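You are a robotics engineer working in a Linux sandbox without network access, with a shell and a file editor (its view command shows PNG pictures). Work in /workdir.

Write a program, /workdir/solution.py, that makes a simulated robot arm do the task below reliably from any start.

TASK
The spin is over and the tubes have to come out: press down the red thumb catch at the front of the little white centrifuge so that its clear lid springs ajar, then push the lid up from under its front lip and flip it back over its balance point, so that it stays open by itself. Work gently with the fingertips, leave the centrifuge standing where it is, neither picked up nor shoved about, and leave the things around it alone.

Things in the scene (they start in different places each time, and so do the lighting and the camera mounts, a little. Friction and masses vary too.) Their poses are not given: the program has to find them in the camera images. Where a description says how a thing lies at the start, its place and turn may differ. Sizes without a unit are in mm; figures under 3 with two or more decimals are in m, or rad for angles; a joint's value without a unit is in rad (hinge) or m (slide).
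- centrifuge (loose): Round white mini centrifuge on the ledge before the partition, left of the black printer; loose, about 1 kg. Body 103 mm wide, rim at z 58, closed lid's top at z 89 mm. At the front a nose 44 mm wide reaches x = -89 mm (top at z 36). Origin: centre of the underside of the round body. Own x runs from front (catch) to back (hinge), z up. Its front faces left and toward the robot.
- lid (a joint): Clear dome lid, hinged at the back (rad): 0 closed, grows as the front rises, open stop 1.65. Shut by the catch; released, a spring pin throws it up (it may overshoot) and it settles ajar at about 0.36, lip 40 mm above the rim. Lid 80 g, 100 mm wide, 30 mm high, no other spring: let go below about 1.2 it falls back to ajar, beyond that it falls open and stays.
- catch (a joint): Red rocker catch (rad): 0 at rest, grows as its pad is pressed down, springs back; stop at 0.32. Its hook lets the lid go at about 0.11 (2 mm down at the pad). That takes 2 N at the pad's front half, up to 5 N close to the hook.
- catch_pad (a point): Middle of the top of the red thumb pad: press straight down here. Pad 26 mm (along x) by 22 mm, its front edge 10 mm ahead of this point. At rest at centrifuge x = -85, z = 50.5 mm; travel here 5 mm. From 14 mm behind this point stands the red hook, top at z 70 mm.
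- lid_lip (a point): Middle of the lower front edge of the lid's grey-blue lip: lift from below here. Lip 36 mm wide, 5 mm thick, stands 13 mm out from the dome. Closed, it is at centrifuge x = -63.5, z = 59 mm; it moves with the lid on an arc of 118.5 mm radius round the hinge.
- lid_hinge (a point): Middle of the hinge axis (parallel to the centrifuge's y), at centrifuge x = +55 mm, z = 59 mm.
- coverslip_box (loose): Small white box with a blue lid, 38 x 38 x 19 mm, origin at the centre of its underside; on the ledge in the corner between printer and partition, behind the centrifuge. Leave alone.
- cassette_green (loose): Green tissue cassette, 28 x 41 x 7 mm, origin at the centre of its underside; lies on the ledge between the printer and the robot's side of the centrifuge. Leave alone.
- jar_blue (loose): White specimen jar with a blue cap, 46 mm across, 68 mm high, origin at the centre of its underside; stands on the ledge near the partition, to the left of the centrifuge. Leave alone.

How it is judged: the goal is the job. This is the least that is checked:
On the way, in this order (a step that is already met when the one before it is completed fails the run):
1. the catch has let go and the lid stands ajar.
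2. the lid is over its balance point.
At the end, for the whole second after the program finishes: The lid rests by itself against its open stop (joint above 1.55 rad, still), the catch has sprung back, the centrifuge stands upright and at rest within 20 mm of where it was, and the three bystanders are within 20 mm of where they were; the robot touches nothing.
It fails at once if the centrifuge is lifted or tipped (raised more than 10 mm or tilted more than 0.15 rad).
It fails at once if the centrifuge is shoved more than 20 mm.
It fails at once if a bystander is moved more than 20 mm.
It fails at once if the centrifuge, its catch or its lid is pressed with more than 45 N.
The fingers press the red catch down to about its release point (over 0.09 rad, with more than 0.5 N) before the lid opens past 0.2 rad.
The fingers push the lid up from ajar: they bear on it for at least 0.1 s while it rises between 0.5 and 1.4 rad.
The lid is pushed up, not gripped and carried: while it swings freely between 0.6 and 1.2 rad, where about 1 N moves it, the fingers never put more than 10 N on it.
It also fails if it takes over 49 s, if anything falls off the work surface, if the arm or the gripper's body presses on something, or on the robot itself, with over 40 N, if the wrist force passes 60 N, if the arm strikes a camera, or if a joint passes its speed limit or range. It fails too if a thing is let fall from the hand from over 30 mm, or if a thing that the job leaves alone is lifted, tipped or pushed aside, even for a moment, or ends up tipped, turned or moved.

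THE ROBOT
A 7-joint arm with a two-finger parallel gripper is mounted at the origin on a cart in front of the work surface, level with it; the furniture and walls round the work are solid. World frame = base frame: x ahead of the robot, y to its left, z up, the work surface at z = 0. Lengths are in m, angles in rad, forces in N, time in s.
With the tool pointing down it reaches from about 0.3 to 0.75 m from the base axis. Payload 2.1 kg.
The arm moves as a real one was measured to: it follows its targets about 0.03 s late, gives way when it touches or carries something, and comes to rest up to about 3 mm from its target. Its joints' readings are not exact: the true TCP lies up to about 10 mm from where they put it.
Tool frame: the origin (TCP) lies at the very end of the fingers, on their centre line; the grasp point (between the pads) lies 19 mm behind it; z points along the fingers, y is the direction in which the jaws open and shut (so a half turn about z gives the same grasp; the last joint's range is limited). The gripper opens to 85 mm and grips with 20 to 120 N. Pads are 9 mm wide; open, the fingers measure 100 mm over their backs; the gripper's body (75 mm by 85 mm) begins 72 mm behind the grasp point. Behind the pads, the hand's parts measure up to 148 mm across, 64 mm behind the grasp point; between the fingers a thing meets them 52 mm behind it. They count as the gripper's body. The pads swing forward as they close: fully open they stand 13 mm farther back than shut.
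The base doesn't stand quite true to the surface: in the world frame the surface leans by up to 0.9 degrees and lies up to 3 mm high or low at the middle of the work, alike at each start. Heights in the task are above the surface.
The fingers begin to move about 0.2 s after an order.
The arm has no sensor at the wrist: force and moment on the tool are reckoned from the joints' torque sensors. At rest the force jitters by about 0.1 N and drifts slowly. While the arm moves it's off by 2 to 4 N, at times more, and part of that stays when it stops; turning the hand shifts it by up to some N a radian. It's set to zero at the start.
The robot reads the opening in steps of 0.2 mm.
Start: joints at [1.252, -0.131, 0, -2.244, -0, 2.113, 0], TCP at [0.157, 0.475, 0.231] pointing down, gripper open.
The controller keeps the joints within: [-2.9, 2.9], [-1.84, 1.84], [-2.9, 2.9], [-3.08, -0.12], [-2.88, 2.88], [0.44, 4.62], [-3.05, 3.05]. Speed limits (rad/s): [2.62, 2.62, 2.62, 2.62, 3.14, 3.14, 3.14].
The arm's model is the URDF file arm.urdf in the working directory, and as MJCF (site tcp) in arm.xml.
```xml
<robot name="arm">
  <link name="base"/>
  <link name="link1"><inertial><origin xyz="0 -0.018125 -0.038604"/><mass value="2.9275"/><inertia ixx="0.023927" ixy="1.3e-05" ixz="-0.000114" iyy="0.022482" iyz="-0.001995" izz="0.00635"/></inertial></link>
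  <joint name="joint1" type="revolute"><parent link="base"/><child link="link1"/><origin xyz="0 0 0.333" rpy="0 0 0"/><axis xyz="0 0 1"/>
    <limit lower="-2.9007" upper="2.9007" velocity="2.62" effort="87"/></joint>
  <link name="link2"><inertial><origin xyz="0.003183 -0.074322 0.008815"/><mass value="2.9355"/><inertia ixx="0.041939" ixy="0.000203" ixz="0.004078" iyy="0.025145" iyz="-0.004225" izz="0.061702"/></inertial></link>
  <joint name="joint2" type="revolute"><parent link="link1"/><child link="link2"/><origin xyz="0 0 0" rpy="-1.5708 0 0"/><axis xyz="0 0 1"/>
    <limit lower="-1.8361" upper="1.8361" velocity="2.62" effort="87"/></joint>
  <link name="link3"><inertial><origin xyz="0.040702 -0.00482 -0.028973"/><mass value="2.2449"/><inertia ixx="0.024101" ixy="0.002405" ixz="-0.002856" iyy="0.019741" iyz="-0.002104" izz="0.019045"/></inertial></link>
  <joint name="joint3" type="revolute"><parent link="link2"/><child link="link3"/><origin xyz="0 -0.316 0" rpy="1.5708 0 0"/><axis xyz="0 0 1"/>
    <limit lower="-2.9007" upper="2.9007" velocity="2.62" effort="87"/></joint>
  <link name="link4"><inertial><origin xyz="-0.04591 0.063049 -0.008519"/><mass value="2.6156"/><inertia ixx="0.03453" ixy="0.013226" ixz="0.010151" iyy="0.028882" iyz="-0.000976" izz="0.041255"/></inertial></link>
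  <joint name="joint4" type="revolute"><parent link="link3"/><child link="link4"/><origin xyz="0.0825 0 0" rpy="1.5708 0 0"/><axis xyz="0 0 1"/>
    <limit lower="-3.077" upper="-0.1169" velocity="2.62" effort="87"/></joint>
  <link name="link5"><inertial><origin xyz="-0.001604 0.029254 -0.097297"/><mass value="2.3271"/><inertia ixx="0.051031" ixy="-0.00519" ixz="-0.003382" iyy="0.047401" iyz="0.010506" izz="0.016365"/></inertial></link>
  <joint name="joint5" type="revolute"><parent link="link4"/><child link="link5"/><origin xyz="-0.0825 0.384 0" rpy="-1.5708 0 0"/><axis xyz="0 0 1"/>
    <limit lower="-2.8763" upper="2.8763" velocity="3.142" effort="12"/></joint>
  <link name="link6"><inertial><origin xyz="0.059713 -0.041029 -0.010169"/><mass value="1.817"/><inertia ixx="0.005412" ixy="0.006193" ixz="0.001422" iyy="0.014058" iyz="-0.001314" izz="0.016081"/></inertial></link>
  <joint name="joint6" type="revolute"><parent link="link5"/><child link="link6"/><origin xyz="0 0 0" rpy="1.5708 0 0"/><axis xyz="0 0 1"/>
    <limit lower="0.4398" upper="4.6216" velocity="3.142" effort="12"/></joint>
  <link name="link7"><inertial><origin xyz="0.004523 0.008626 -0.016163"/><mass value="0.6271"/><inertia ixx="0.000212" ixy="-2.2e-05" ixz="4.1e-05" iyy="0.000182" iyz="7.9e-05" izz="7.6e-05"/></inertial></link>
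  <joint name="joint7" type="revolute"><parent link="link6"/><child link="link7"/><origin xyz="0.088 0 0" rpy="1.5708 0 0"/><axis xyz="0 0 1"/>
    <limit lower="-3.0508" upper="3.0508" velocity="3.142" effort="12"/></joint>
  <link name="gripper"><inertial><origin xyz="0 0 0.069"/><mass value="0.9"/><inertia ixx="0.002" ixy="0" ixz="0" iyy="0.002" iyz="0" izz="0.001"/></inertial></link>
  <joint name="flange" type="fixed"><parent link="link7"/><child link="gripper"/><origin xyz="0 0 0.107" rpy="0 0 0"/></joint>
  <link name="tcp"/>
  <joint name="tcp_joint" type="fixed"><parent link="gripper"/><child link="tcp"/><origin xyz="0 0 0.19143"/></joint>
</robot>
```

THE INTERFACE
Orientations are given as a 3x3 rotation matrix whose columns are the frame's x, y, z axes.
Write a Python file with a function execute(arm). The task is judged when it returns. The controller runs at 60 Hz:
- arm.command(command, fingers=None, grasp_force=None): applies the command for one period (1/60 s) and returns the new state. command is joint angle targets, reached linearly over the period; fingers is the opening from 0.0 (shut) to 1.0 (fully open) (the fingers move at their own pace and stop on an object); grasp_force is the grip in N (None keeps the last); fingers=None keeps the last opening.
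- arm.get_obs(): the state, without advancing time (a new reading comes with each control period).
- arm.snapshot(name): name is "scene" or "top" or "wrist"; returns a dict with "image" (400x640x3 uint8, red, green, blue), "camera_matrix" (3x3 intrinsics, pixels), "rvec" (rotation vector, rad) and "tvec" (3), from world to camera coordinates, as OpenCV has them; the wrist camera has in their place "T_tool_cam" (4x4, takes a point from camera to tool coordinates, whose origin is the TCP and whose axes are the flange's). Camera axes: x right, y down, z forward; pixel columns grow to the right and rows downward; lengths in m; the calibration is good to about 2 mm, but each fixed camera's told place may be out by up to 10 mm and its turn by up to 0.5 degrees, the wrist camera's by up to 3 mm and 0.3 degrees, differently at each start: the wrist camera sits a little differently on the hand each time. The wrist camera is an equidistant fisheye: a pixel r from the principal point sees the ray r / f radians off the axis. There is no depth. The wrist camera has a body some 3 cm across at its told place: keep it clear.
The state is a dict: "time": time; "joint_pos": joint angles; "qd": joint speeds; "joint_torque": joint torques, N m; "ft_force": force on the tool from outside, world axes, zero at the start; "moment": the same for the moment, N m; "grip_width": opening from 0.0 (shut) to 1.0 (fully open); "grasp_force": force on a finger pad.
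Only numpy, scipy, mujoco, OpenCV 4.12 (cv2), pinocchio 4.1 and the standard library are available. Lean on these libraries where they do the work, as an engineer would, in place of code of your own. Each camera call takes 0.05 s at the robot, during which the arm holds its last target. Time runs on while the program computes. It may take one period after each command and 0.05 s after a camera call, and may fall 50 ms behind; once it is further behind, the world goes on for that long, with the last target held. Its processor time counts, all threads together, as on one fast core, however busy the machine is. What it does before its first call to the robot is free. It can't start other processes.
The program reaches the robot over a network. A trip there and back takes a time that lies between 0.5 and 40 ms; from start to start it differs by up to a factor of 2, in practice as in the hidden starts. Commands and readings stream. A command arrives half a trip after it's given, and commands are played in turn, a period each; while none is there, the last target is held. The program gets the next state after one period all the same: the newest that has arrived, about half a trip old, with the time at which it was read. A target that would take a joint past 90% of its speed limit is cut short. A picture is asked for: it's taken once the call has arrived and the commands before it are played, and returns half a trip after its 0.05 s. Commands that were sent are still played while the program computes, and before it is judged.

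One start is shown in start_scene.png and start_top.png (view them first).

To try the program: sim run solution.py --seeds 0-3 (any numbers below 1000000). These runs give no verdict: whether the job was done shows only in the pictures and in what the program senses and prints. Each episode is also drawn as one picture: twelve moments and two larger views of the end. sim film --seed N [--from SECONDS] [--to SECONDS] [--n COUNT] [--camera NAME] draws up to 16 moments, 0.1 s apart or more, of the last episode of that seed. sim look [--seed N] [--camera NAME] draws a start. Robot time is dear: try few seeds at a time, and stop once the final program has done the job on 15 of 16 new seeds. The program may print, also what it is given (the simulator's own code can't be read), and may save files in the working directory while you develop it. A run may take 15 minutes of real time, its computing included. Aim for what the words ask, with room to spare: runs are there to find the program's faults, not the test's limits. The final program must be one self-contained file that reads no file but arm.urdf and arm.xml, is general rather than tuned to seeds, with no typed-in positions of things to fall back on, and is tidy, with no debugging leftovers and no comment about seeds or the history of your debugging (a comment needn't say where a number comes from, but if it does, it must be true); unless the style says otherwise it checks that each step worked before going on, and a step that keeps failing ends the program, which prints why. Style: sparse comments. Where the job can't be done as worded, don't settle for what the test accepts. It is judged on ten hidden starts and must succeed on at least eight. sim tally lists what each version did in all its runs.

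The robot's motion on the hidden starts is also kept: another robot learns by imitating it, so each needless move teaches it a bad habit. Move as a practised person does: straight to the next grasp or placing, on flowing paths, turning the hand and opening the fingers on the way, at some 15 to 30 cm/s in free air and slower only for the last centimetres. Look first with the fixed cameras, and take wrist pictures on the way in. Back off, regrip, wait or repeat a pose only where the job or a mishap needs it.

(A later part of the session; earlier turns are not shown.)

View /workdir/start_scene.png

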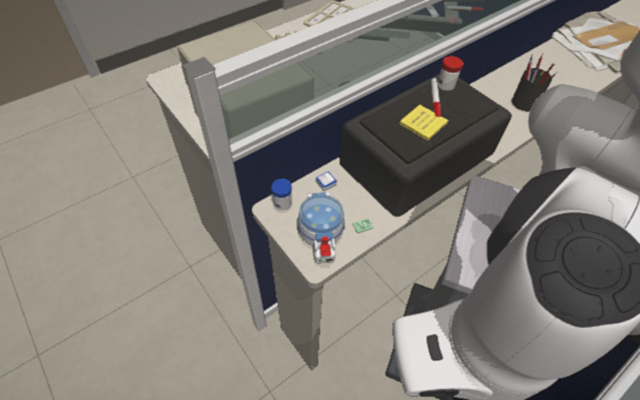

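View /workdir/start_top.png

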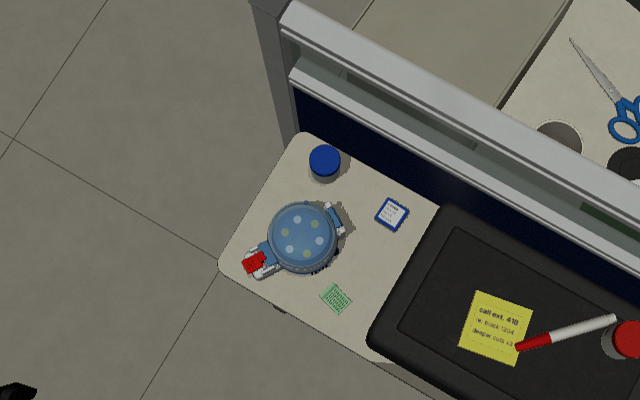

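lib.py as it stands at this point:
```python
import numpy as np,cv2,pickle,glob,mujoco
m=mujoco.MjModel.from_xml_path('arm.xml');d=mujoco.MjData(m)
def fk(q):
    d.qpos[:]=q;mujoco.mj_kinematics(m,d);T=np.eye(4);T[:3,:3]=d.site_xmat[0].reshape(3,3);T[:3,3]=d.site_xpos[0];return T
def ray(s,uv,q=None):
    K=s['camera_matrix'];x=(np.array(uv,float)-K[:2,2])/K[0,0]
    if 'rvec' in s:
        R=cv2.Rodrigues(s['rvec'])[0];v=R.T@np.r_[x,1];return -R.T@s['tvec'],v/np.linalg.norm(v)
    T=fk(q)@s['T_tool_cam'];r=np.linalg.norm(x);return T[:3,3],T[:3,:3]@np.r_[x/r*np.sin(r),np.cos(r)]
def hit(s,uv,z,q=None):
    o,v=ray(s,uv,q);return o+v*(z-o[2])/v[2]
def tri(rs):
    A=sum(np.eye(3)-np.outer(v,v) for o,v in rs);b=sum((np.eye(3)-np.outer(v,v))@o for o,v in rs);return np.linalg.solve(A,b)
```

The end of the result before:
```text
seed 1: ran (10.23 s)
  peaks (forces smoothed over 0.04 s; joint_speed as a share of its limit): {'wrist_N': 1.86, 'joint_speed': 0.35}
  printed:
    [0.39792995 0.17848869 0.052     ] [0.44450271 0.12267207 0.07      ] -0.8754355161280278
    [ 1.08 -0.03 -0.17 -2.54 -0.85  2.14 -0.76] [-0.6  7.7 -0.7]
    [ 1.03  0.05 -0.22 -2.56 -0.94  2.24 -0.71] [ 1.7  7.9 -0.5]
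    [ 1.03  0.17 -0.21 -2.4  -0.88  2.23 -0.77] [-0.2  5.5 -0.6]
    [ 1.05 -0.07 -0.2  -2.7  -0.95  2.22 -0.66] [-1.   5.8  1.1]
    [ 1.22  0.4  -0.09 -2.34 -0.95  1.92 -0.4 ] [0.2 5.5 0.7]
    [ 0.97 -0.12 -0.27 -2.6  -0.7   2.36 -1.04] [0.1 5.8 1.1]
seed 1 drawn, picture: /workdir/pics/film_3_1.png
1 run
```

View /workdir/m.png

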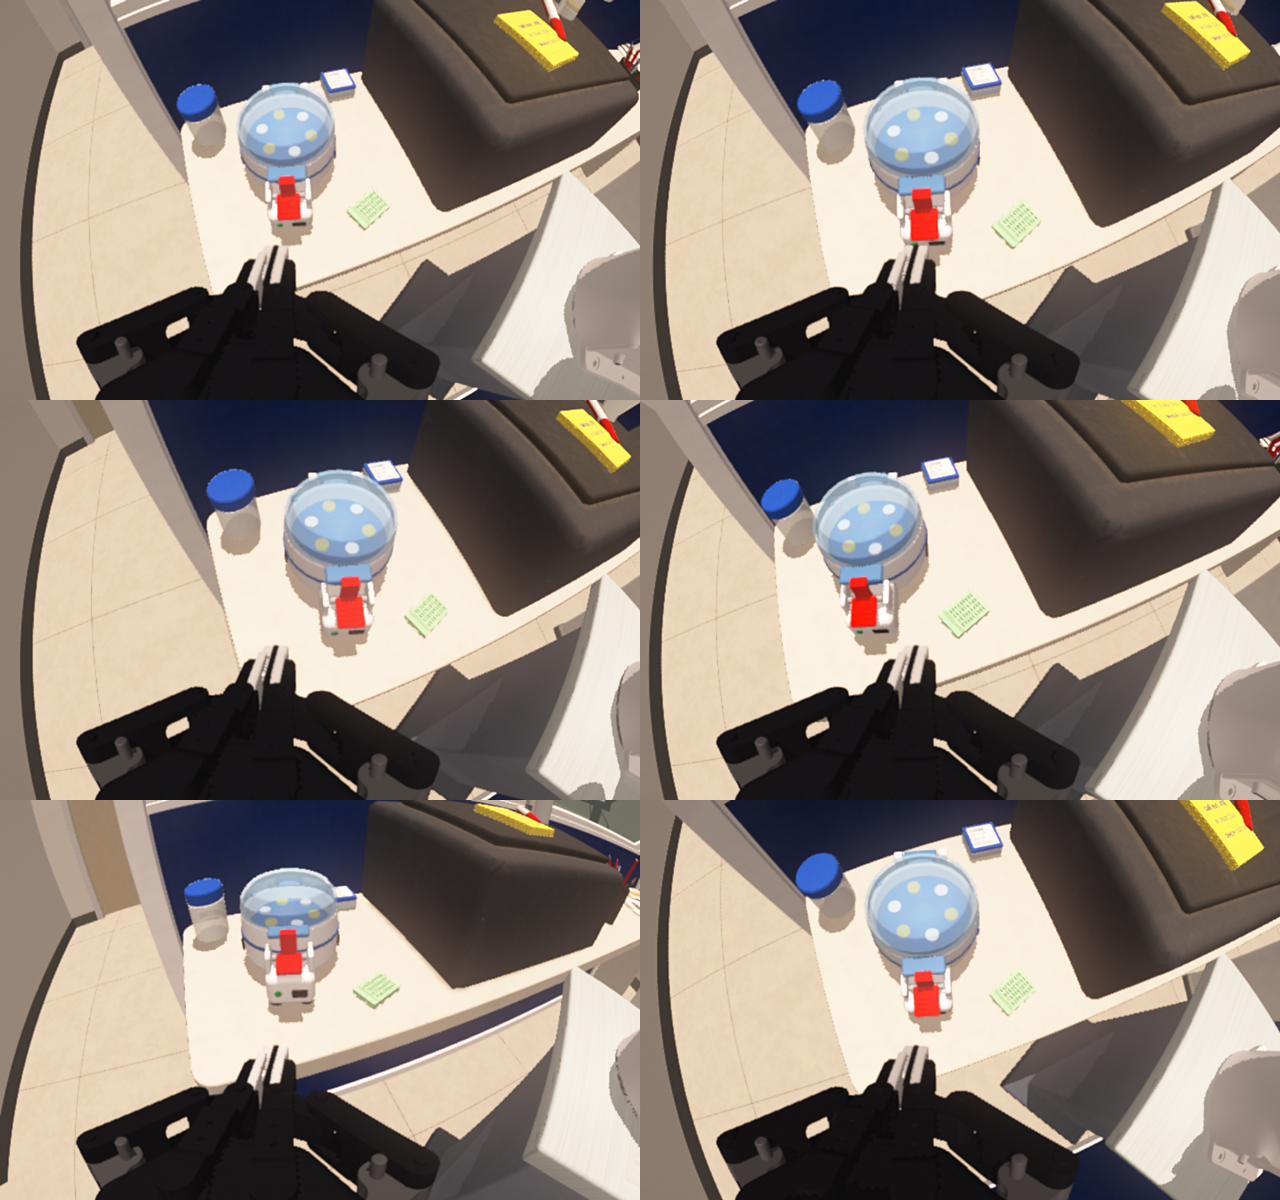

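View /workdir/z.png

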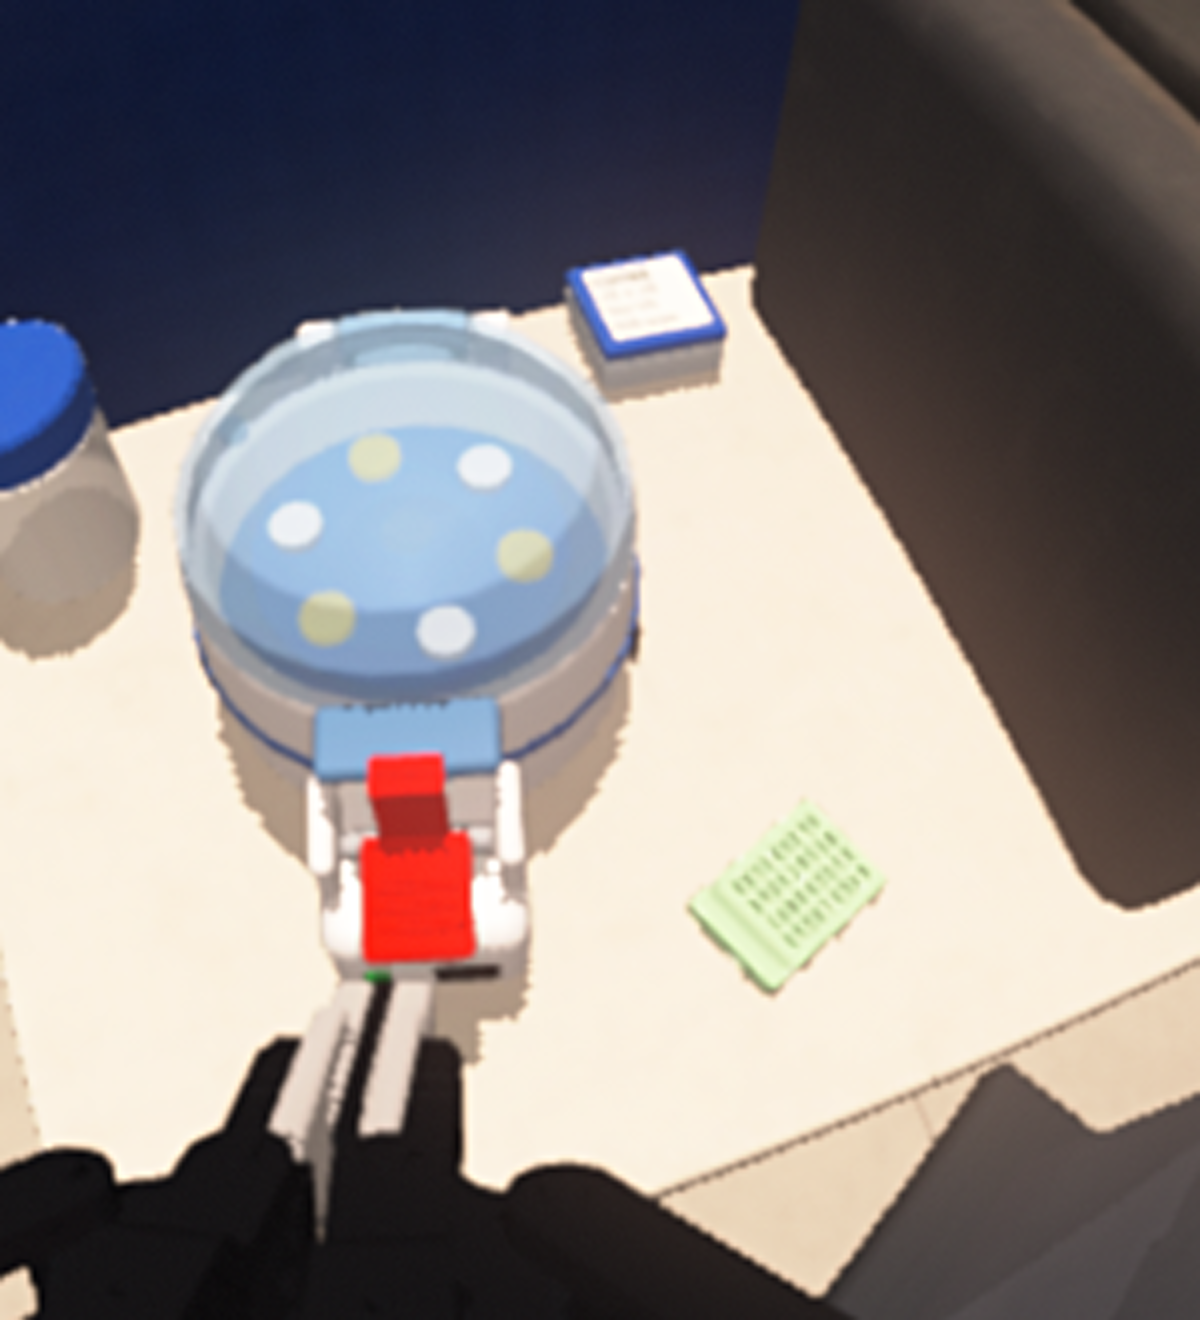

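```bash
cd /workdir; cat > an.py <<'E'
from lib import *
from scipy.optimize import least_squares
from scipy.spatial.transform import Rotation as Rot
np.set_printoptions(precision=4,suppress=True,linewidth=160)
D=pickle.load(open('data/probe.pkl','rb'));V=D['views']
out=[];caps=[];reds=[]
for v in V:
    im=v['image'].astype(np.float32);R,G,B=im.transpose(2,0,1)
    red=((R-np.maximum(G,B))>0.45*R)&(R>70);red[:,420:]=0
    bl=(B-R)/(B+R+20)
    th=cv2.morphologyEx(cv2.GaussianBlur(bl,(0,0),.8),cv2.MORPH_BLACKHAT,cv2.getStructuringElement(2,(21,21)))
    n,l,st,c=cv2.connectedComponentsWithStats((th>.08).astype(np.uint8))
    cs=[c[i] for i in range(1,n) if 50<st[i,4]<220 and st[i,4]>.65*st[i,2]*st[i,3] and abs(st[i,2]-st[i,3])<5 and 170<c[i,0]<400 and 95<c[i,1]<170]
    o=v['image'][...,::-1].copy();o[red]=(0,255,0)
    for p in cs: cv2.circle(o,tuple(np.int32(p+.5)),2,(0,0,0),-1)
    out.append(o[50:260,160:420]);print(len(cs));cs=np.array(cs);caps.append(cs[np.argsort(np.arctan2(*(cs-cs.mean(0)).T[::-1]))] if len(cs) else cs);reds.append(red)
cv2.imwrite('m.png',cv2.resize(np.vstack([np.hstack(out[:3]),np.hstack(out[3:])]),None,fx=2,fy=2))
ok=[i for i in range(6) if len(caps[i])==6]
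def proj(v,P):
    T=np.linalg.inv(fk(v['q'])@v['T_tool_cam']);p=P@T[:3,:3].T+T[:3,3];r=np.linalg.norm(p[:,:2],axis=1,keepdims=True);K=v['camera_matrix']
    return K[:2,2]+K[0,0]*p[:,:2]/r*np.arctan2(r,p[:,2:])
P=np.array([tri([ray(V[i],caps[i][k],V[i]['q']) for i in ok]) for k in range(6)]);print(P,P.mean(0),np.linalg.norm(P-P.mean(0),axis=1))
for i in ok:print(np.abs(proj(V[i],P)-caps[i]).max())
Q=[]
for dd in [(-1,1),(1,1),(-1,-1.5),(1,-1.5)]:
    uv=[]
    for r in reds:
        p=np.argwhere(r)[:,::-1];uv.append(p[np.argmax(p@dd)]+.5*np.sign(dd))
    Q.append(tri([ray(v,u,v['q']) for v,u in zip(V,uv)]))
Q=np.array(Q);c=P.mean(0);f=Q[:2].mean(0);yaw=np.arctan2(*(c-f)[1::-1]);C=Rot.from_euler('z',yaw).as_matrix();o=np.r_[c[:2],f[2]-.0505]
print(o,yaw);print((Q-o)@C*1e3);print((P-o)@C*1e3);print(np.degrees(np.arctan2(*((P-o)@C).T[1::-1])))
for q,o in D['log'][::8]:print(round(o['time'],2),o['ft_force'].round(1),((fk(o['joint_pos'])-fk(q))[:3,3]*1e3).round(1),round(o['grip_width'],3))
cv2.imwrite('z.png',cv2.resize(np.vstack([D['top']['image'],D['scene']['image']])[...,::-1],None,fx=2,fy=2))
E
python3 an.py
```

View /workdir/m.png

View /workdir/z.png

```text
6
6
6
6
2
4
[[0.4857 0.1241 0.0489]
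 [0.4855 0.0985 0.0486]
 [0.4635 0.0849 0.0486]
 [0.4404 0.0978 0.0483]
 [0.4402 0.1238 0.0486]
 [0.4627 0.1371 0.048 ]] [0.463  0.111  0.0485] [0.0262 0.0257 0.0262 0.0262 0.0261 0.0261]
0.3170419744907349
0.1891854219032041
0.32860132123724384
0.18797190814878206
[ 0.463   0.111  -0.0082] -0.8132660193887057
[[-93.6246  10.6968  50.911 ]
 [-93.3997 -10.6968  50.089 ]
 [-61.0192   6.1103  72.5736]
 [-61.5169  -6.6555  73.2222]]
[[  6.0466  25.46    57.167 ]
 [ 24.5464   7.701   56.8557]
 [ 19.3359 -17.6133  56.8153]
 [ -5.889  -25.5011  56.5076]
 [-24.9204  -7.7668  56.8268]
 [-19.1195  17.7202  56.2764]]
[  76.6401   17.4183  -42.3308 -103.0034 -162.6895  137.1753]
0.19 [ 0.  0. -0.] [-0.  0.  0.] 1.001
0.33 [0.1 0.8 0.2] [-0.5  0.  -0.3] 1.001
0.46 [-0.5  1.5  0.3] [-1.6  1.4  0.1] 0.887
0.59 [-0.1  0.2  0.1] [-2.5  1.8  0.6] 0.653
0.72 [-0.5  0.9 -1. ] [-3.2  2.7  1. ] 0.418
0.86 [-0.6  2.1  0.6] [-4.1  3.7  1.3] 0.184
0.99 [0.3 3.9 1.5] [-4.7  4.5  1.7] 0.002
1.12 [2.8 2.8 0.3] [-5.2  5.2  2.1] 0.0
1.26 [1.5 3.5 1.4] [-5.6  5.8  2.3] 0.0
1.39 [1.1 2.9 3.1] [-5.8  6.   2.5] 0.0
1.52 [1.9 3.7 1.3] [-6.   5.3  2.8] 0.0
1.66 [1.2 4.4 0.5] [-5.8  5.3  3. ] 0.0
1.79 [-0.6  5.2  0.2] [-5.3  4.5  2.4] 0.0
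1.93 [1.6 4.9 2. ] [-4.6  3.8  2. ] 0.0
2.06 [ 0.8  5.1 -0.2] [-3.8  2.8  1.5] 0.0
2.19 [-0.   5.1 -1.6] [-2.9  1.8  1. ] 0.0
2.33 [-0.5  6.3 -0.3] [-1.9  0.9  0.5] 0.0
2.46 [-0.1  7.2 -0.7] [-1.2  0.2  0.2] 0.0
2.59 [-0.4  7.5 -0.7] [-0.7 -0.1  0.1] 0.0
2.73 [-0.6  7.7 -0.7] [-0.6 -0.1  0.1] 0.0
2.86 [-0.6  7.7 -0.7] [-0.6 -0.1  0.1] 0.0
3.06 [-0.7  8.  -0.2] [-1.2  0.7  1.3] 0.0
3.19 [-0.9  7.7  0.6] [-3.1  2.5  4.9] 0.0
3.33 [-0.5  6.7  1.1] [-3.1  1.7  4.5] 0.0
3.46 [0.1 5.9 1.3] [-1.7  0.1  1.3] 0.0
3.59 [ 2.4  7.7 -0.8] [-0.1 -0.7 -0.9] 0.0
3.73 [ 1.9  7.8 -0.4] [ 0.1 -0.5 -0.9] 0.0
3.92 [ 1.7  8.  -0.4] [ 0.1 -0.5 -0.9] 0.0
4.05 [ 1.   7.6 -0.9] [-1.7 -2.7 -0.6] 0.0
4.18 [ 0.6  5.9 -0.2] [-3.6 -5.9  1.1] 0.0
4.32 [0.1 6.9 0.4] [-2.8 -4.6  0. ] 0.0
4.45 [-0.1  5.5 -1.3] [-0.2 -1.6 -1.1] 0.0
4.58 [ 0.4  5.7 -1. ] [ 1.5  0.6 -0.7] 0.0
4.72 [-0.5  5.3 -0.9] [ 1.2  0.2 -0.9] 0.0
4.91 [-0.3  5.3 -0.6] [ 1.3  0.2 -1. ] 0.0
5.04 [0.9 6.8 0.2] [ 4.5  2.7 -1.4] 0.0
5.17 [1.6 7.8 1.6] [ 7.4  5.4 -2.3] 0.0
5.31 [1.1 7.8 1.3] [ 7.4  6.  -1.7] 0.0
5.44 [-0.4  4.3  2. ] [ 5.3  4.3 -1.4] 0.0
5.58 [0.  5.  1.2] [ 2.1  1.7 -1.3] 0.0
5.71 [-1.4  5.3  0.9] [-0.5 -0.4 -1. ] 0.0
5.84 [-0.7  5.7  1.3] [-0.4 -0.3 -0.8] 0.0
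6.03 [-1.1  5.8  1.2] [-0.3 -0.2 -0.6] 0.0
6.17 [-1.2  5.3  1.4] [-0.4 -1.3 -0.1] 0.0
6.3 [-2.   5.7  1.3] [-0.4 -4.1  1.6] 0.0
6.43 [-0.9  6.3  0.9] [-1.  -5.4  2. ] 0.0
6.57 [1.9 7.1 0.3] [-1.4 -5.7  1.7] 0.0
6.7 [-0.7  6.5  1.7] [-1.2 -5.3  1.2] 0.0
6.83 [0.1 8.5 0.3] [-0.4 -3.7  0.3] 0.0
6.97 [2.  8.  0.4] [-0.1 -2.  -1. ] 0.0
7.1 [0.9 6.3 0.1] [ 0.4 -0.3 -1.6] 0.0
7.23 [0.6 5.6 0.8] [ 0.7  0.3 -1.4] 0.0
7.37 [0.4 5.6 0.8] [ 0.7  0.3 -1.3] 0.0
7.56 [0.2 5.6 0.8] [ 0.6  0.4 -1.5] 0.0
7.69 [ 0.3  6.3 -0.5] [-0.4  2.2 -3.1] 0.0
7.83 [-0.7  7.1  0. ] [-1.3  4.7 -5.1] 0.0
7.96 [1.6 5.3 1. ] [ 0.2  5.1 -3.9] 0.0
8.09 [0.3 6.8 1.9] [ 1.1  4.2 -2.6] 0.0
8.22 [1.3 7.2 0.4] [ 1.6  2.5 -1.6] 0.0
8.36 [0.6 3.1 1.7] [ 2.2  0.5 -0.4] 0.0
8.49 [1.2 4.5 1.9] [ 2.1 -0.7  0.3] 0.0
8.62 [0.5 5.3 1.5] [ 1.6 -0.8  0.5] 0.0
8.76 [0.1 5.7 0.7] [ 1.  -0.7  0. ] 0.0
```

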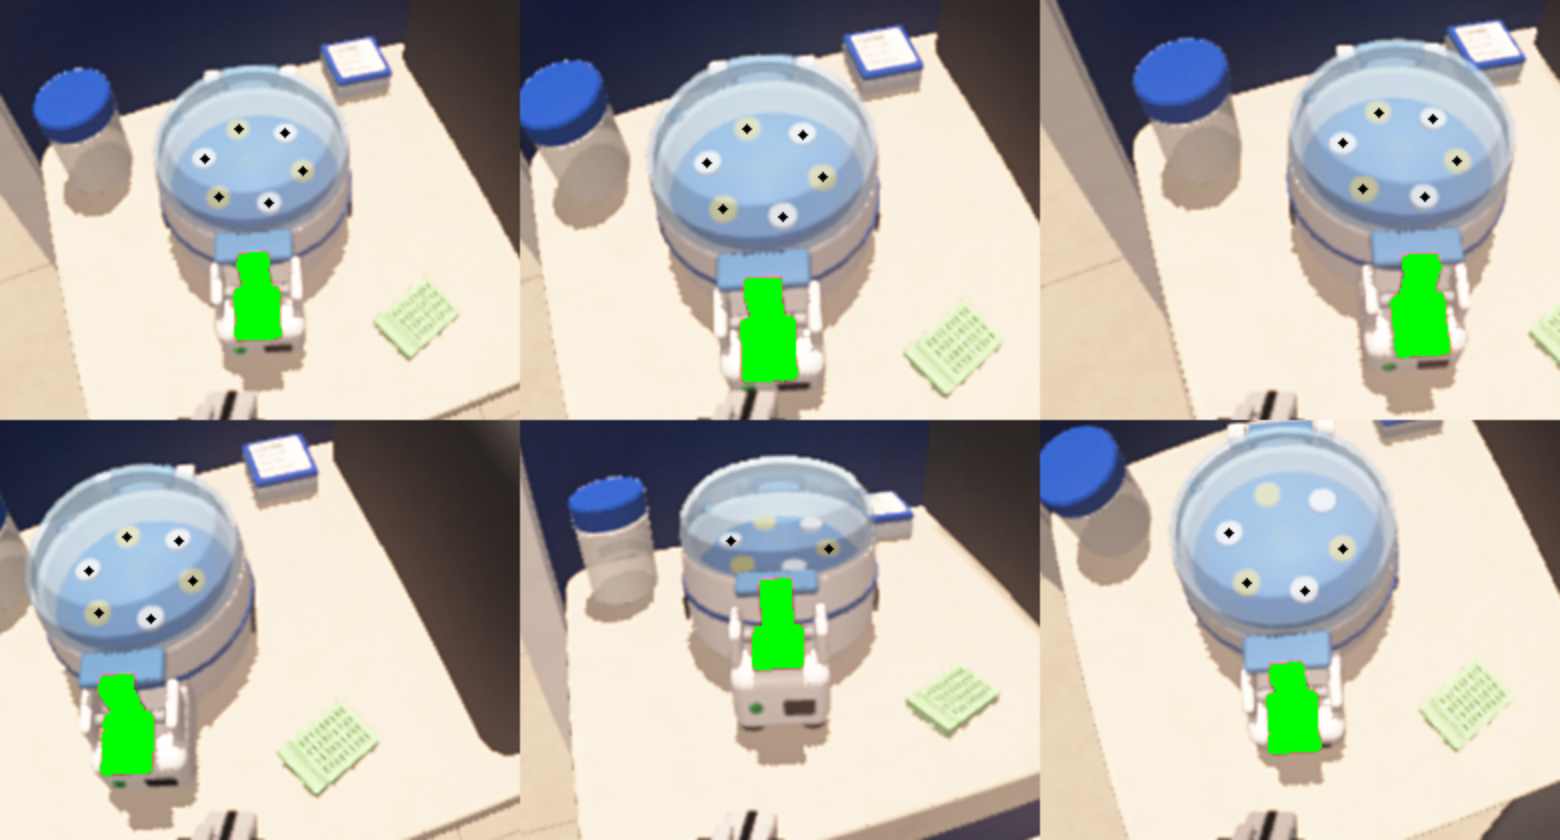

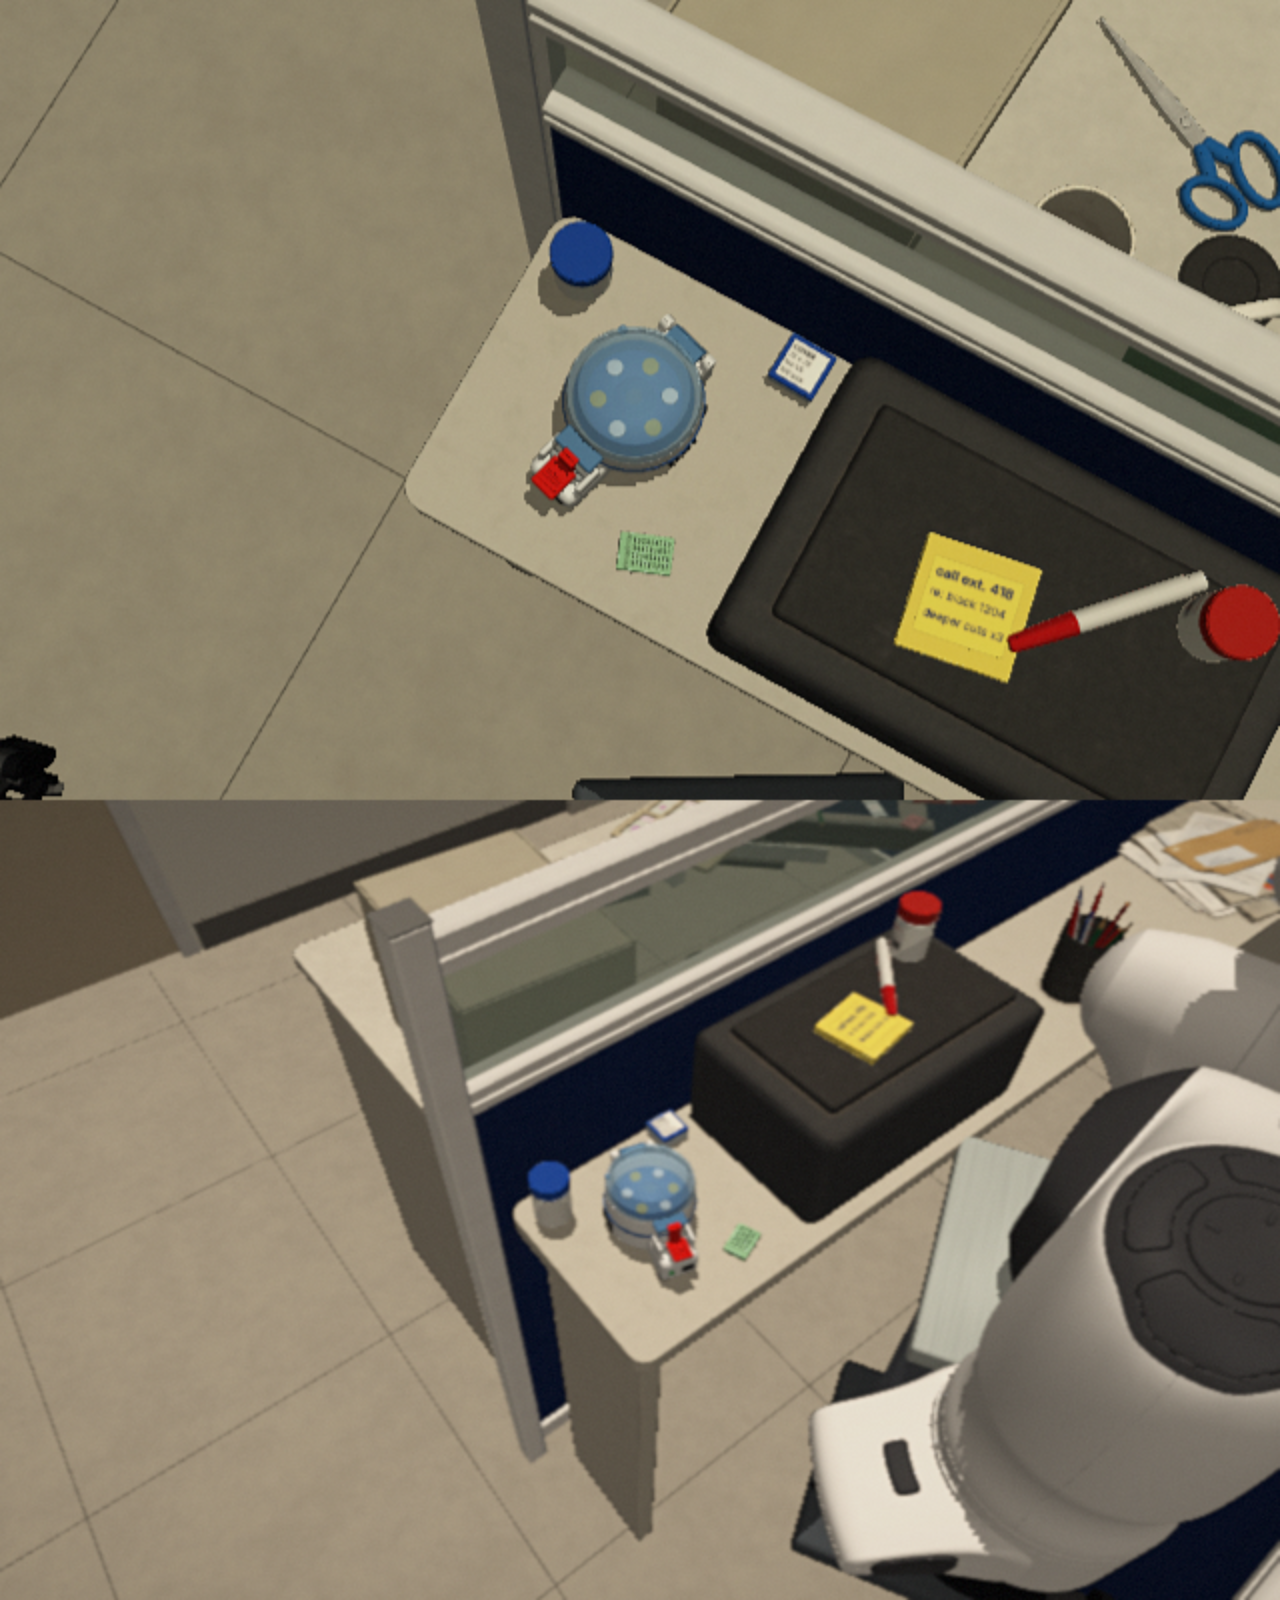

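```bash
cd /workdir; cat >> an.py <<'E'
print('-----')
cen=[np.argwhere(r).mean(0)[::-1] for r in reds]
o=np.r_[c[:2],Q[2:,2].mean()-.070]
for idx in ([0,1,2,3],range(6)):
    X=tri([ray(V[i],cen[i],V[i]['q']) for i in idx]);print((X-o)@C*1e3,[(proj(V[i],X[None])[0]-cen[i]).round(1) for i in range(6)])
print((P.mean(0)-o)@C)
t,s=D['top'],D['scene']
a,b=hit(t,(290,110),0),hit(t,(424,180),0);n=np.array([a[1]-b[1],b[0]-a[0],0]);n/=np.linalg.norm(n);print(n,a@n,'centre',hit(t,(317,199),.054)@n)
for nm,u1,u2 in [('mid rail',(272,52),(234,150)),('top rail',(266,3),(218,72)),('printer corner',(375,310),(415,168))]:
    X=tri([ray(t,u1),ray(s,u2)]);print(nm,X,X@n)
E
python3 an.py | sed -n '/-----/,$p'
```

```text
-----
[-77.4058  -0.1461  54.3798] [array([ 0.2, -0.2]), array([-0.2, -0.1]), array([-0. ,  0.2]), array([-0. ,  0.1]), array([-1.1,  0.8]), array([ 0.9, -0.3])]
[-77.8029  -0.253   55.3549] [array([ 0.2, -0.2]), array([-0.1, -0.1]), array([0.3, 0.2]), array([-0.3,  0. ]), array([-1.1,  0.2]), array([ 0.9, -0.1])]
[0.     0.     0.0538]
[ 0.8724 -0.4889  0.    ] 0.4446727682755805 centre 0.3340603360868908
mid rail [0.6282 0.1793 0.1841] 0.46034904509195196
top rail [0.6236 0.1789 0.364 ] 0.4565199967968171
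printer corner [0.2913 0.0486 0.1372] 0.23031878448734341
```

```bash
cd /workdir; cat > solution.py <<'E'
"""Press the mini centrifuge's catch, then flip its lid open with the shut fingertips."""
import cv2
import mujoco
import numpy as np
from scipy.interpolate import CubicHermiteSpline, CubicSpline
from scipy.optimize import least_squares
from scipy.spatial.transform import Rotation, Slerp

cv2.setNumThreads(1)

DT = 1 / 60
GRIP = 20.0
TRIES = 3

# The centrifuge, in its own frame.
PAD_TOP = 0.0505
HINGE = np.array([0.055, 0.0, 0.059])
LIP_RADIUS = 0.1185
AJAR = 0.36
RED_CENTRE = np.array([-0.0775, 0.0, 0.0545])
CAP_RING = 0.026
CAP_HEIGHT = 0.054
CAP_WIDTH = 0.011

# The fingertips, in the centrifuge's frame; a slope is the fingers' angle below the horizontal.
HOVER = np.array([-0.132, 0.0, 0.090])
PRESS_X = -0.085
SLOPE = np.radians(50)
END_SLOPE = np.radians(62)
PRESS_FORCE = 5.0
BUMP_FORCE = 12.0

MODEL = mujoco.MjModel.from_xml_path("arm.xml")
DATA = mujoco.MjData(MODEL)


class Failure(Exception):
    pass


def tcp_pose(q):
    DATA.qpos[:] = q
    mujoco.mj_kinematics(MODEL, DATA)
    return DATA.site_xpos[0].copy(), DATA.site_xmat[0].reshape(3, 3).copy()


def solve_ik(q, position, rotation):
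    jac = np.zeros((6, 7))
    for _ in range(2):
        p, r = tcp_pose(q)
        mujoco.mj_comPos(MODEL, DATA)
        mujoco.mj_jacSite(MODEL, DATA, jac[:3], jac[3:], 0)
        error = np.r_[position - p, cv2.Rodrigues(rotation @ r.T)[0].ravel()]
        q = q + jac.T @ np.linalg.solve(jac @ jac.T + 1e-5 * np.eye(6), error)
    return np.clip(q, MODEL.jnt_range[:, 0] + 0.02, MODEL.jnt_range[:, 1] - 0.02)


class Frame:
    """The centrifuge's place and turn in the world."""

    def __init__(self, x, y, z, yaw):
        self.origin = np.array([x, y, z])
        self.yaw = yaw
        c, s = np.cos(yaw), np.sin(yaw)
        self.rotation = np.array([[c, -s, 0], [s, c, 0], [0, 0, 1]])

    def world(self, points):
        return np.asarray(points) @ self.rotation.T + self.origin

    def waypoint(self, point, speed, slope=SLOPE):
        """Jaws along the hinge, hand leaning to the front, camera on the upper side."""
        c, s = np.cos(slope), np.sin(slope)
        hand = np.array([[-s, 0, c], [0, 1, 0], [-c, 0, -s]])
        return self.world(point), self.rotation @ hand, speed


class View:
    """A picture and the pose of the camera that took it."""

    def __init__(self, arm, name):
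        shot = arm.snapshot(name)
        self.image = shot["image"].astype(np.float32)
        self.focal = shot["camera_matrix"][0, 0]
        self.principal = shot["camera_matrix"][:2, 2]
        self.fisheye = "T_tool_cam" in shot
        if self.fisheye:
            p, r = tcp_pose(arm.get_obs()["joint_pos"])
            self.rotation = r @ shot["T_tool_cam"][:3, :3]
            self.position = p + r @ shot["T_tool_cam"][:3, 3]
        else:
            self.rotation = cv2.Rodrigues(shot["rvec"])[0].T
            self.position = -self.rotation @ np.ravel(shot["tvec"])

    def project(self, points):
        p = (np.atleast_2d(points) - self.position) @ self.rotation
        if self.fisheye:
            r = np.linalg.norm(p[:, :2], axis=1, keepdims=True) + 1e-12
            return self.principal + self.focal * p[:, :2] / r * np.arctan2(r, p[:, 2:])
        return self.principal + self.focal * p[:, :2] / p[:, 2:]

    def on_plane(self, pixels, height):
        xy = (np.atleast_2d(pixels) - self.principal) / self.focal
        if self.fisheye:
            r = np.linalg.norm(xy, axis=1, keepdims=True)
            rays = np.c_[xy * np.sinc(r / np.pi), np.cos(r)]
        else:
            rays = np.c_[xy, np.ones(len(xy))]
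        rays = rays @ self.rotation.T
        return self.position + rays * (height - self.position[2]) / rays[:, 2:]

    def scale(self, point):
        return self.focal / np.linalg.norm(point - self.position)


def blueness(image):
    red, blue = image[..., 0], image[..., 2]
    return (blue - red) / (blue + red + 20)


def red_blobs(view):
    """Pixel centres of the red patches that are about the size of the catch."""
    red, green, blue = cv2.split(view.image)
    mask = (red - np.maximum(green, blue) > 0.45 * red) & (red > 45)
    _, _, stats, centres = cv2.connectedComponentsWithStats(mask.astype(np.uint8))
    return [c for c, area in zip(centres[1:], stats[1:, cv2.CC_STAT_AREA])
            if 2.5e-4 < area / view.scale(view.on_plane(c, RED_CENTRE[2])[0]) ** 2 < 14e-4]


def cap_blobs(view, catch):
    """Pixel centres of the round pale spots on blue near the catch: the tubes' caps."""
    scale = view.scale(view.on_plane(catch, RED_CENTRE[2])[0])
    low = np.maximum(catch - 0.14 * scale, 0).astype(int)
    high = (catch + 0.14 * scale).astype(int)
    blue = cv2.GaussianBlur(blueness(view.image[low[1]:high[1], low[0]:high[0]]), (0, 0), 0.8)
    width = CAP_WIDTH * scale
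    kernel = np.ones((int(1.3 * width) | 1,) * 2, np.uint8)
    around = cv2.morphologyEx(blue, cv2.MORPH_CLOSE, kernel)
    mask = (around > 0.05) & (blue < 0.55 * around)
    _, _, stats, centres = cv2.connectedComponentsWithStats(mask.astype(np.uint8))
    w, h, area = stats[:, 2:].T
    spots = ((area > 0.25 * width ** 2) & (area < 1.3 * width ** 2) & (area > 0.6 * w * h)
             & (np.maximum(w, h) < 1.6 * np.minimum(w, h)))
    return centres[spots] + low


def locate(view, height=0.0):
    """Fit the centrifuge's frame to a red catch with a ring of caps behind it; None if unseen."""
    yaws = np.radians(np.arange(-180, 180))
    headings = np.c_[np.cos(yaws), np.sin(yaws)]
    fits = []
    for catch in red_blobs(view):
        caps = cap_blobs(view, catch)
        if len(caps) < 4:
            continue
        centres = view.on_plane(catch, height + RED_CENTRE[2])[0, :2] - RED_CENTRE[0] * headings
        spots = view.on_plane(caps, height + CAP_HEIGHT)[:, :2]
        off_ring = np.abs(np.linalg.norm(spots - centres[:, None], axis=2) - CAP_RING)
        best = np.minimum(off_ring, 0.009).sum(axis=1).argmin()
        caps = caps[off_ring[best] < 0.009]
        if len(caps) < 4:
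            continue

        def residuals(x):
            ring = view.on_plane(caps, x[2] + CAP_HEIGHT)[:, :2] - x[:2]
            miss = view.on_plane(catch, x[2] + RED_CENTRE[2])[0] - Frame(*x).world(RED_CENTRE)
            # Only the wrist camera is near enough to tell the height.
            prior = (x[2] - height) * (0.01 if view.fisheye else 1.0)
            return 1e3 * np.r_[np.linalg.norm(ring, axis=1) - CAP_RING, miss[:2], prior]

        fit = least_squares(residuals, np.r_[centres[best], height, yaws[best]], loss="soft_l1",
                            f_scale=0.5, x_scale=[1, 1, 1, 10], ftol=1e-4)
        if np.sum(np.abs(fit.fun[:len(caps)]) < 1.5) >= 4 and abs(fit.x[2]) < 0.025:
            fits.append((-len(caps), fit.cost, tuple(fit.x)))
    return Frame(*min(fits)[2]) if fits else None


def on_lid(angle, radius, above=0.0, across=0.0):
    """A point that turns with the lid, `radius` out from the hinge and `above` its underside."""
    c, s = np.cos(angle), np.sin(angle)
    return HINGE + [above * s - radius * c, across, above * c + radius * s]


class Hand:
    def __init__(self, arm):
        self.arm = arm
        self.obs = arm.get_obs()
        self.q = np.array(self.obs["joint_pos"])

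    def step(self):
        self.obs = self.arm.command(self.q, fingers=0.0, grasp_force=GRIP)

    def wait(self, seconds):
        for _ in range(round(seconds / DT)):
            self.step()

    def follow(self, waypoints, stop=None):
        """Sweep through (position, rotation, speed) waypoints; True if `stop` cut it short."""
        positions, rotations, speeds = map(np.array, zip((*tcp_pose(self.q), 0.0), *waypoints))
        lengths = np.maximum(np.linalg.norm(np.diff(positions, axis=0), axis=1), 1e-4)
        knots = np.r_[0, np.cumsum(lengths)]
        times = np.r_[0, np.cumsum(2 * lengths / (speeds[1:] + speeds[:-1]))]
        ticks = np.minimum(np.arange(DT, times[-1] + DT, DT), times[-1])
        along = np.clip(CubicHermiteSpline(times, knots, speeds)(ticks), 0, knots[-1])
        path = CubicSpline(knots, positions, bc_type="natural")(along)
        turns = Slerp(knots, Rotation.from_matrix(rotations))(along).as_matrix()
        for position, rotation in zip(path, turns):
            self.q = solve_ik(self.q, position, rotation)
            self.step()
            if stop and stop(self.obs):
                return True
        return False

    def travel(self, goal, speed):
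        """Go straight to a waypoint, turning on the way."""
        p, r = tcp_pose(self.q)
        length = np.linalg.norm(goal[0] - p)
        speed = min(speed, np.sqrt(0.7 * length) + 0.01)
        ramp = min(speed ** 2 / 1.4 / max(length, 1e-3), 0.45)
        turn = Slerp([0, 1], Rotation.from_matrix([r, goal[1]]))
        self.follow([(p + u * (goal[0] - p), turn(u).as_matrix(), speed)
                     for u in (ramp, 1 - ramp)] + [goal])


def execute(arm):
    hand = Hand(arm)
    frame = locate(View(arm, "top"))
    print(frame.origin, frame.yaw)
    hand.travel(frame.waypoint(HOVER, 0.0), 0.28)
    hand.wait(0.05)
    frame = locate(View(arm, "wrist"))
    print(frame.origin, frame.yaw)
    arm.frame = np.r_[frame.origin, frame.yaw]
    base = []
    def stop(obs):
        z = tcp_pose(obs["joint_pos"])[0][2] - frame.origin[2]
        if z > PAD_TOP + 0.009:
            base.append(obs["ft_force"][2]); return False
        return obs["ft_force"][2] - np.median(base[-8:]) > PRESS_FORCE
    print(hand.follow([frame.waypoint([PRESS_X - 0.018, 0, PAD_TOP + 0.032], 0.15),
                 frame.waypoint([PRESS_X - 0.002, 0, PAD_TOP + 0.016], 0.07),
                 frame.waypoint([PRESS_X, 0, PAD_TOP + 0.007], 0.025),
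                 frame.waypoint([PRESS_X, 0, PAD_TOP - 0.002], 0.02),
                 frame.waypoint([PRESS_X, 0, PAD_TOP - 0.010], 0.02)], stop))
    for i in range(5):
        View(arm, "wrist"); hand.wait(0.03)
    way = [frame.waypoint([PRESS_X, 0, 0.064], 0.10), frame.waypoint([-0.072, 0, 0.081], 0.12)]
    angles = np.linspace(AJAR, 1.42, 7)
    for a, v in zip(angles, [0.06, .13, .16, .16, .15, .11, 0]):
        u = (a - AJAR) / (1.42 - AJAR)
        way.append(frame.waypoint(on_lid(a, 0.109, -0.011 + 0.008 * u), v, SLOPE + u * (END_SLOPE - SLOPE)))
    hand.follow(way)
    View(arm, "wrist")
    hand.travel(frame.waypoint([-0.03, 0, 0.185], 0, END_SLOPE), 0.2)
    for i in range(3):
        View(arm, "wrist"); hand.wait(0.1)
E
cat > tail.py <<'E'


_execute = execute
def execute(arm):
    import pickle, time
    class P:
        log=[]; shots=[]; frames=[]
        def command(s,q,**k):
            o=arm.command(q,**k); s.log.append((np.array(q),o)); return o
        def get_obs(s): return arm.get_obs()
        def snapshot(s,n):
            r=arm.snapshot(n); s.shots.append((n,r,arm.get_obs())); return r
    p=P(); p.log=[]; p.shots=[]; p.frames=[]
    global locate
    _l=locate
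    def locate(*a,**k):
        f=_l(*a,**k); p.frames.append(None if f is None else np.r_[f.origin,f.yaw]); return f
    try: _execute(p)
    finally:
        locate=_l
        n='data/run_%d.pkl'%(time.time()*1000%1e9); print(n,[None if f is None else f.round(4).tolist() for f in p.frames])
        pickle.dump(dict(log=p.log,shots=p.shots,frames=p.frames),open(n,'wb'))
E
cat > off.py <<'E'
from solution import *
import pickle,glob
class A:
    def __init__(s,shot,obs):s.s=shot;s.o=obs
    def snapshot(s,n):return s.s
    def get_obs(s):return s.o
def mk(shot,obs):return View(A(shot,obs),'')
if __name__=='__main__':
  import time
  for f in sorted(glob.glob('data/start*'))+['data/probe.pkl']:
    D=pickle.load(open(f,'rb'))
    for v in [mk(D['top'],0),mk(D['scene'],0)]+[mk(v,{'joint_pos':v['q']}) for v in D.get('views',[])]:
        t=time.time();F=locate(v);t=time.time()-t;print(f,F and (F.origin.round(4),round(F.yaw,3)),[len(cap_blobs(v,c)) for c in red_blobs(v)],round(t,3))
E
python3 off.py
```

```text
data/start_219202752.pkl (array([0.4521, 0.1224, 0.    ]), np.float64(-0.8)) [6, 0] 0.008
data/start_219202752.pkl (array([ 4.634e-01,  1.201e-01, -1.000e-04]), np.float64(-0.802)) [1, 0, 0, 8] 0.004
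data/start_219203737.pkl (array([0.4523, 0.115 , 0.    ]), np.float64(-1.305)) [6, 0] 0.005
data/start_219203737.pkl (array([ 4.381e-01,  1.174e-01, -1.000e-04]), np.float64(-1.315)) [1, 0, 0, 7] 0.004
data/probe.pkl (array([0.4521, 0.1224, 0.    ]), np.float64(-0.8)) [6, 0] 0.004
data/probe.pkl (array([ 4.634e-01,  1.201e-01, -1.000e-04]), np.float64(-0.802)) [1, 0, 0, 8] 0.003
data/probe.pkl (array([ 0.4629,  0.1115, -0.0052]), np.float64(-0.81)) [0, 0, 9] 0.007
data/probe.pkl (array([ 0.4626,  0.1113, -0.0045]), np.float64(-0.81)) [0, 6] 0.005
data/probe.pkl (array([ 0.463 ,  0.111 , -0.0052]), np.float64(-0.811)) [0, 7] 0.006
data/probe.pkl (array([ 0.4623,  0.1112, -0.0043]), np.float64(-0.812)) [0, 0, 6] 0.006
data/probe.pkl None [0, 1, 1, 2] 0.002
data/probe.pkl (array([ 0.4629,  0.1118, -0.0017]), np.float64(-0.811)) [6] 0.004
```

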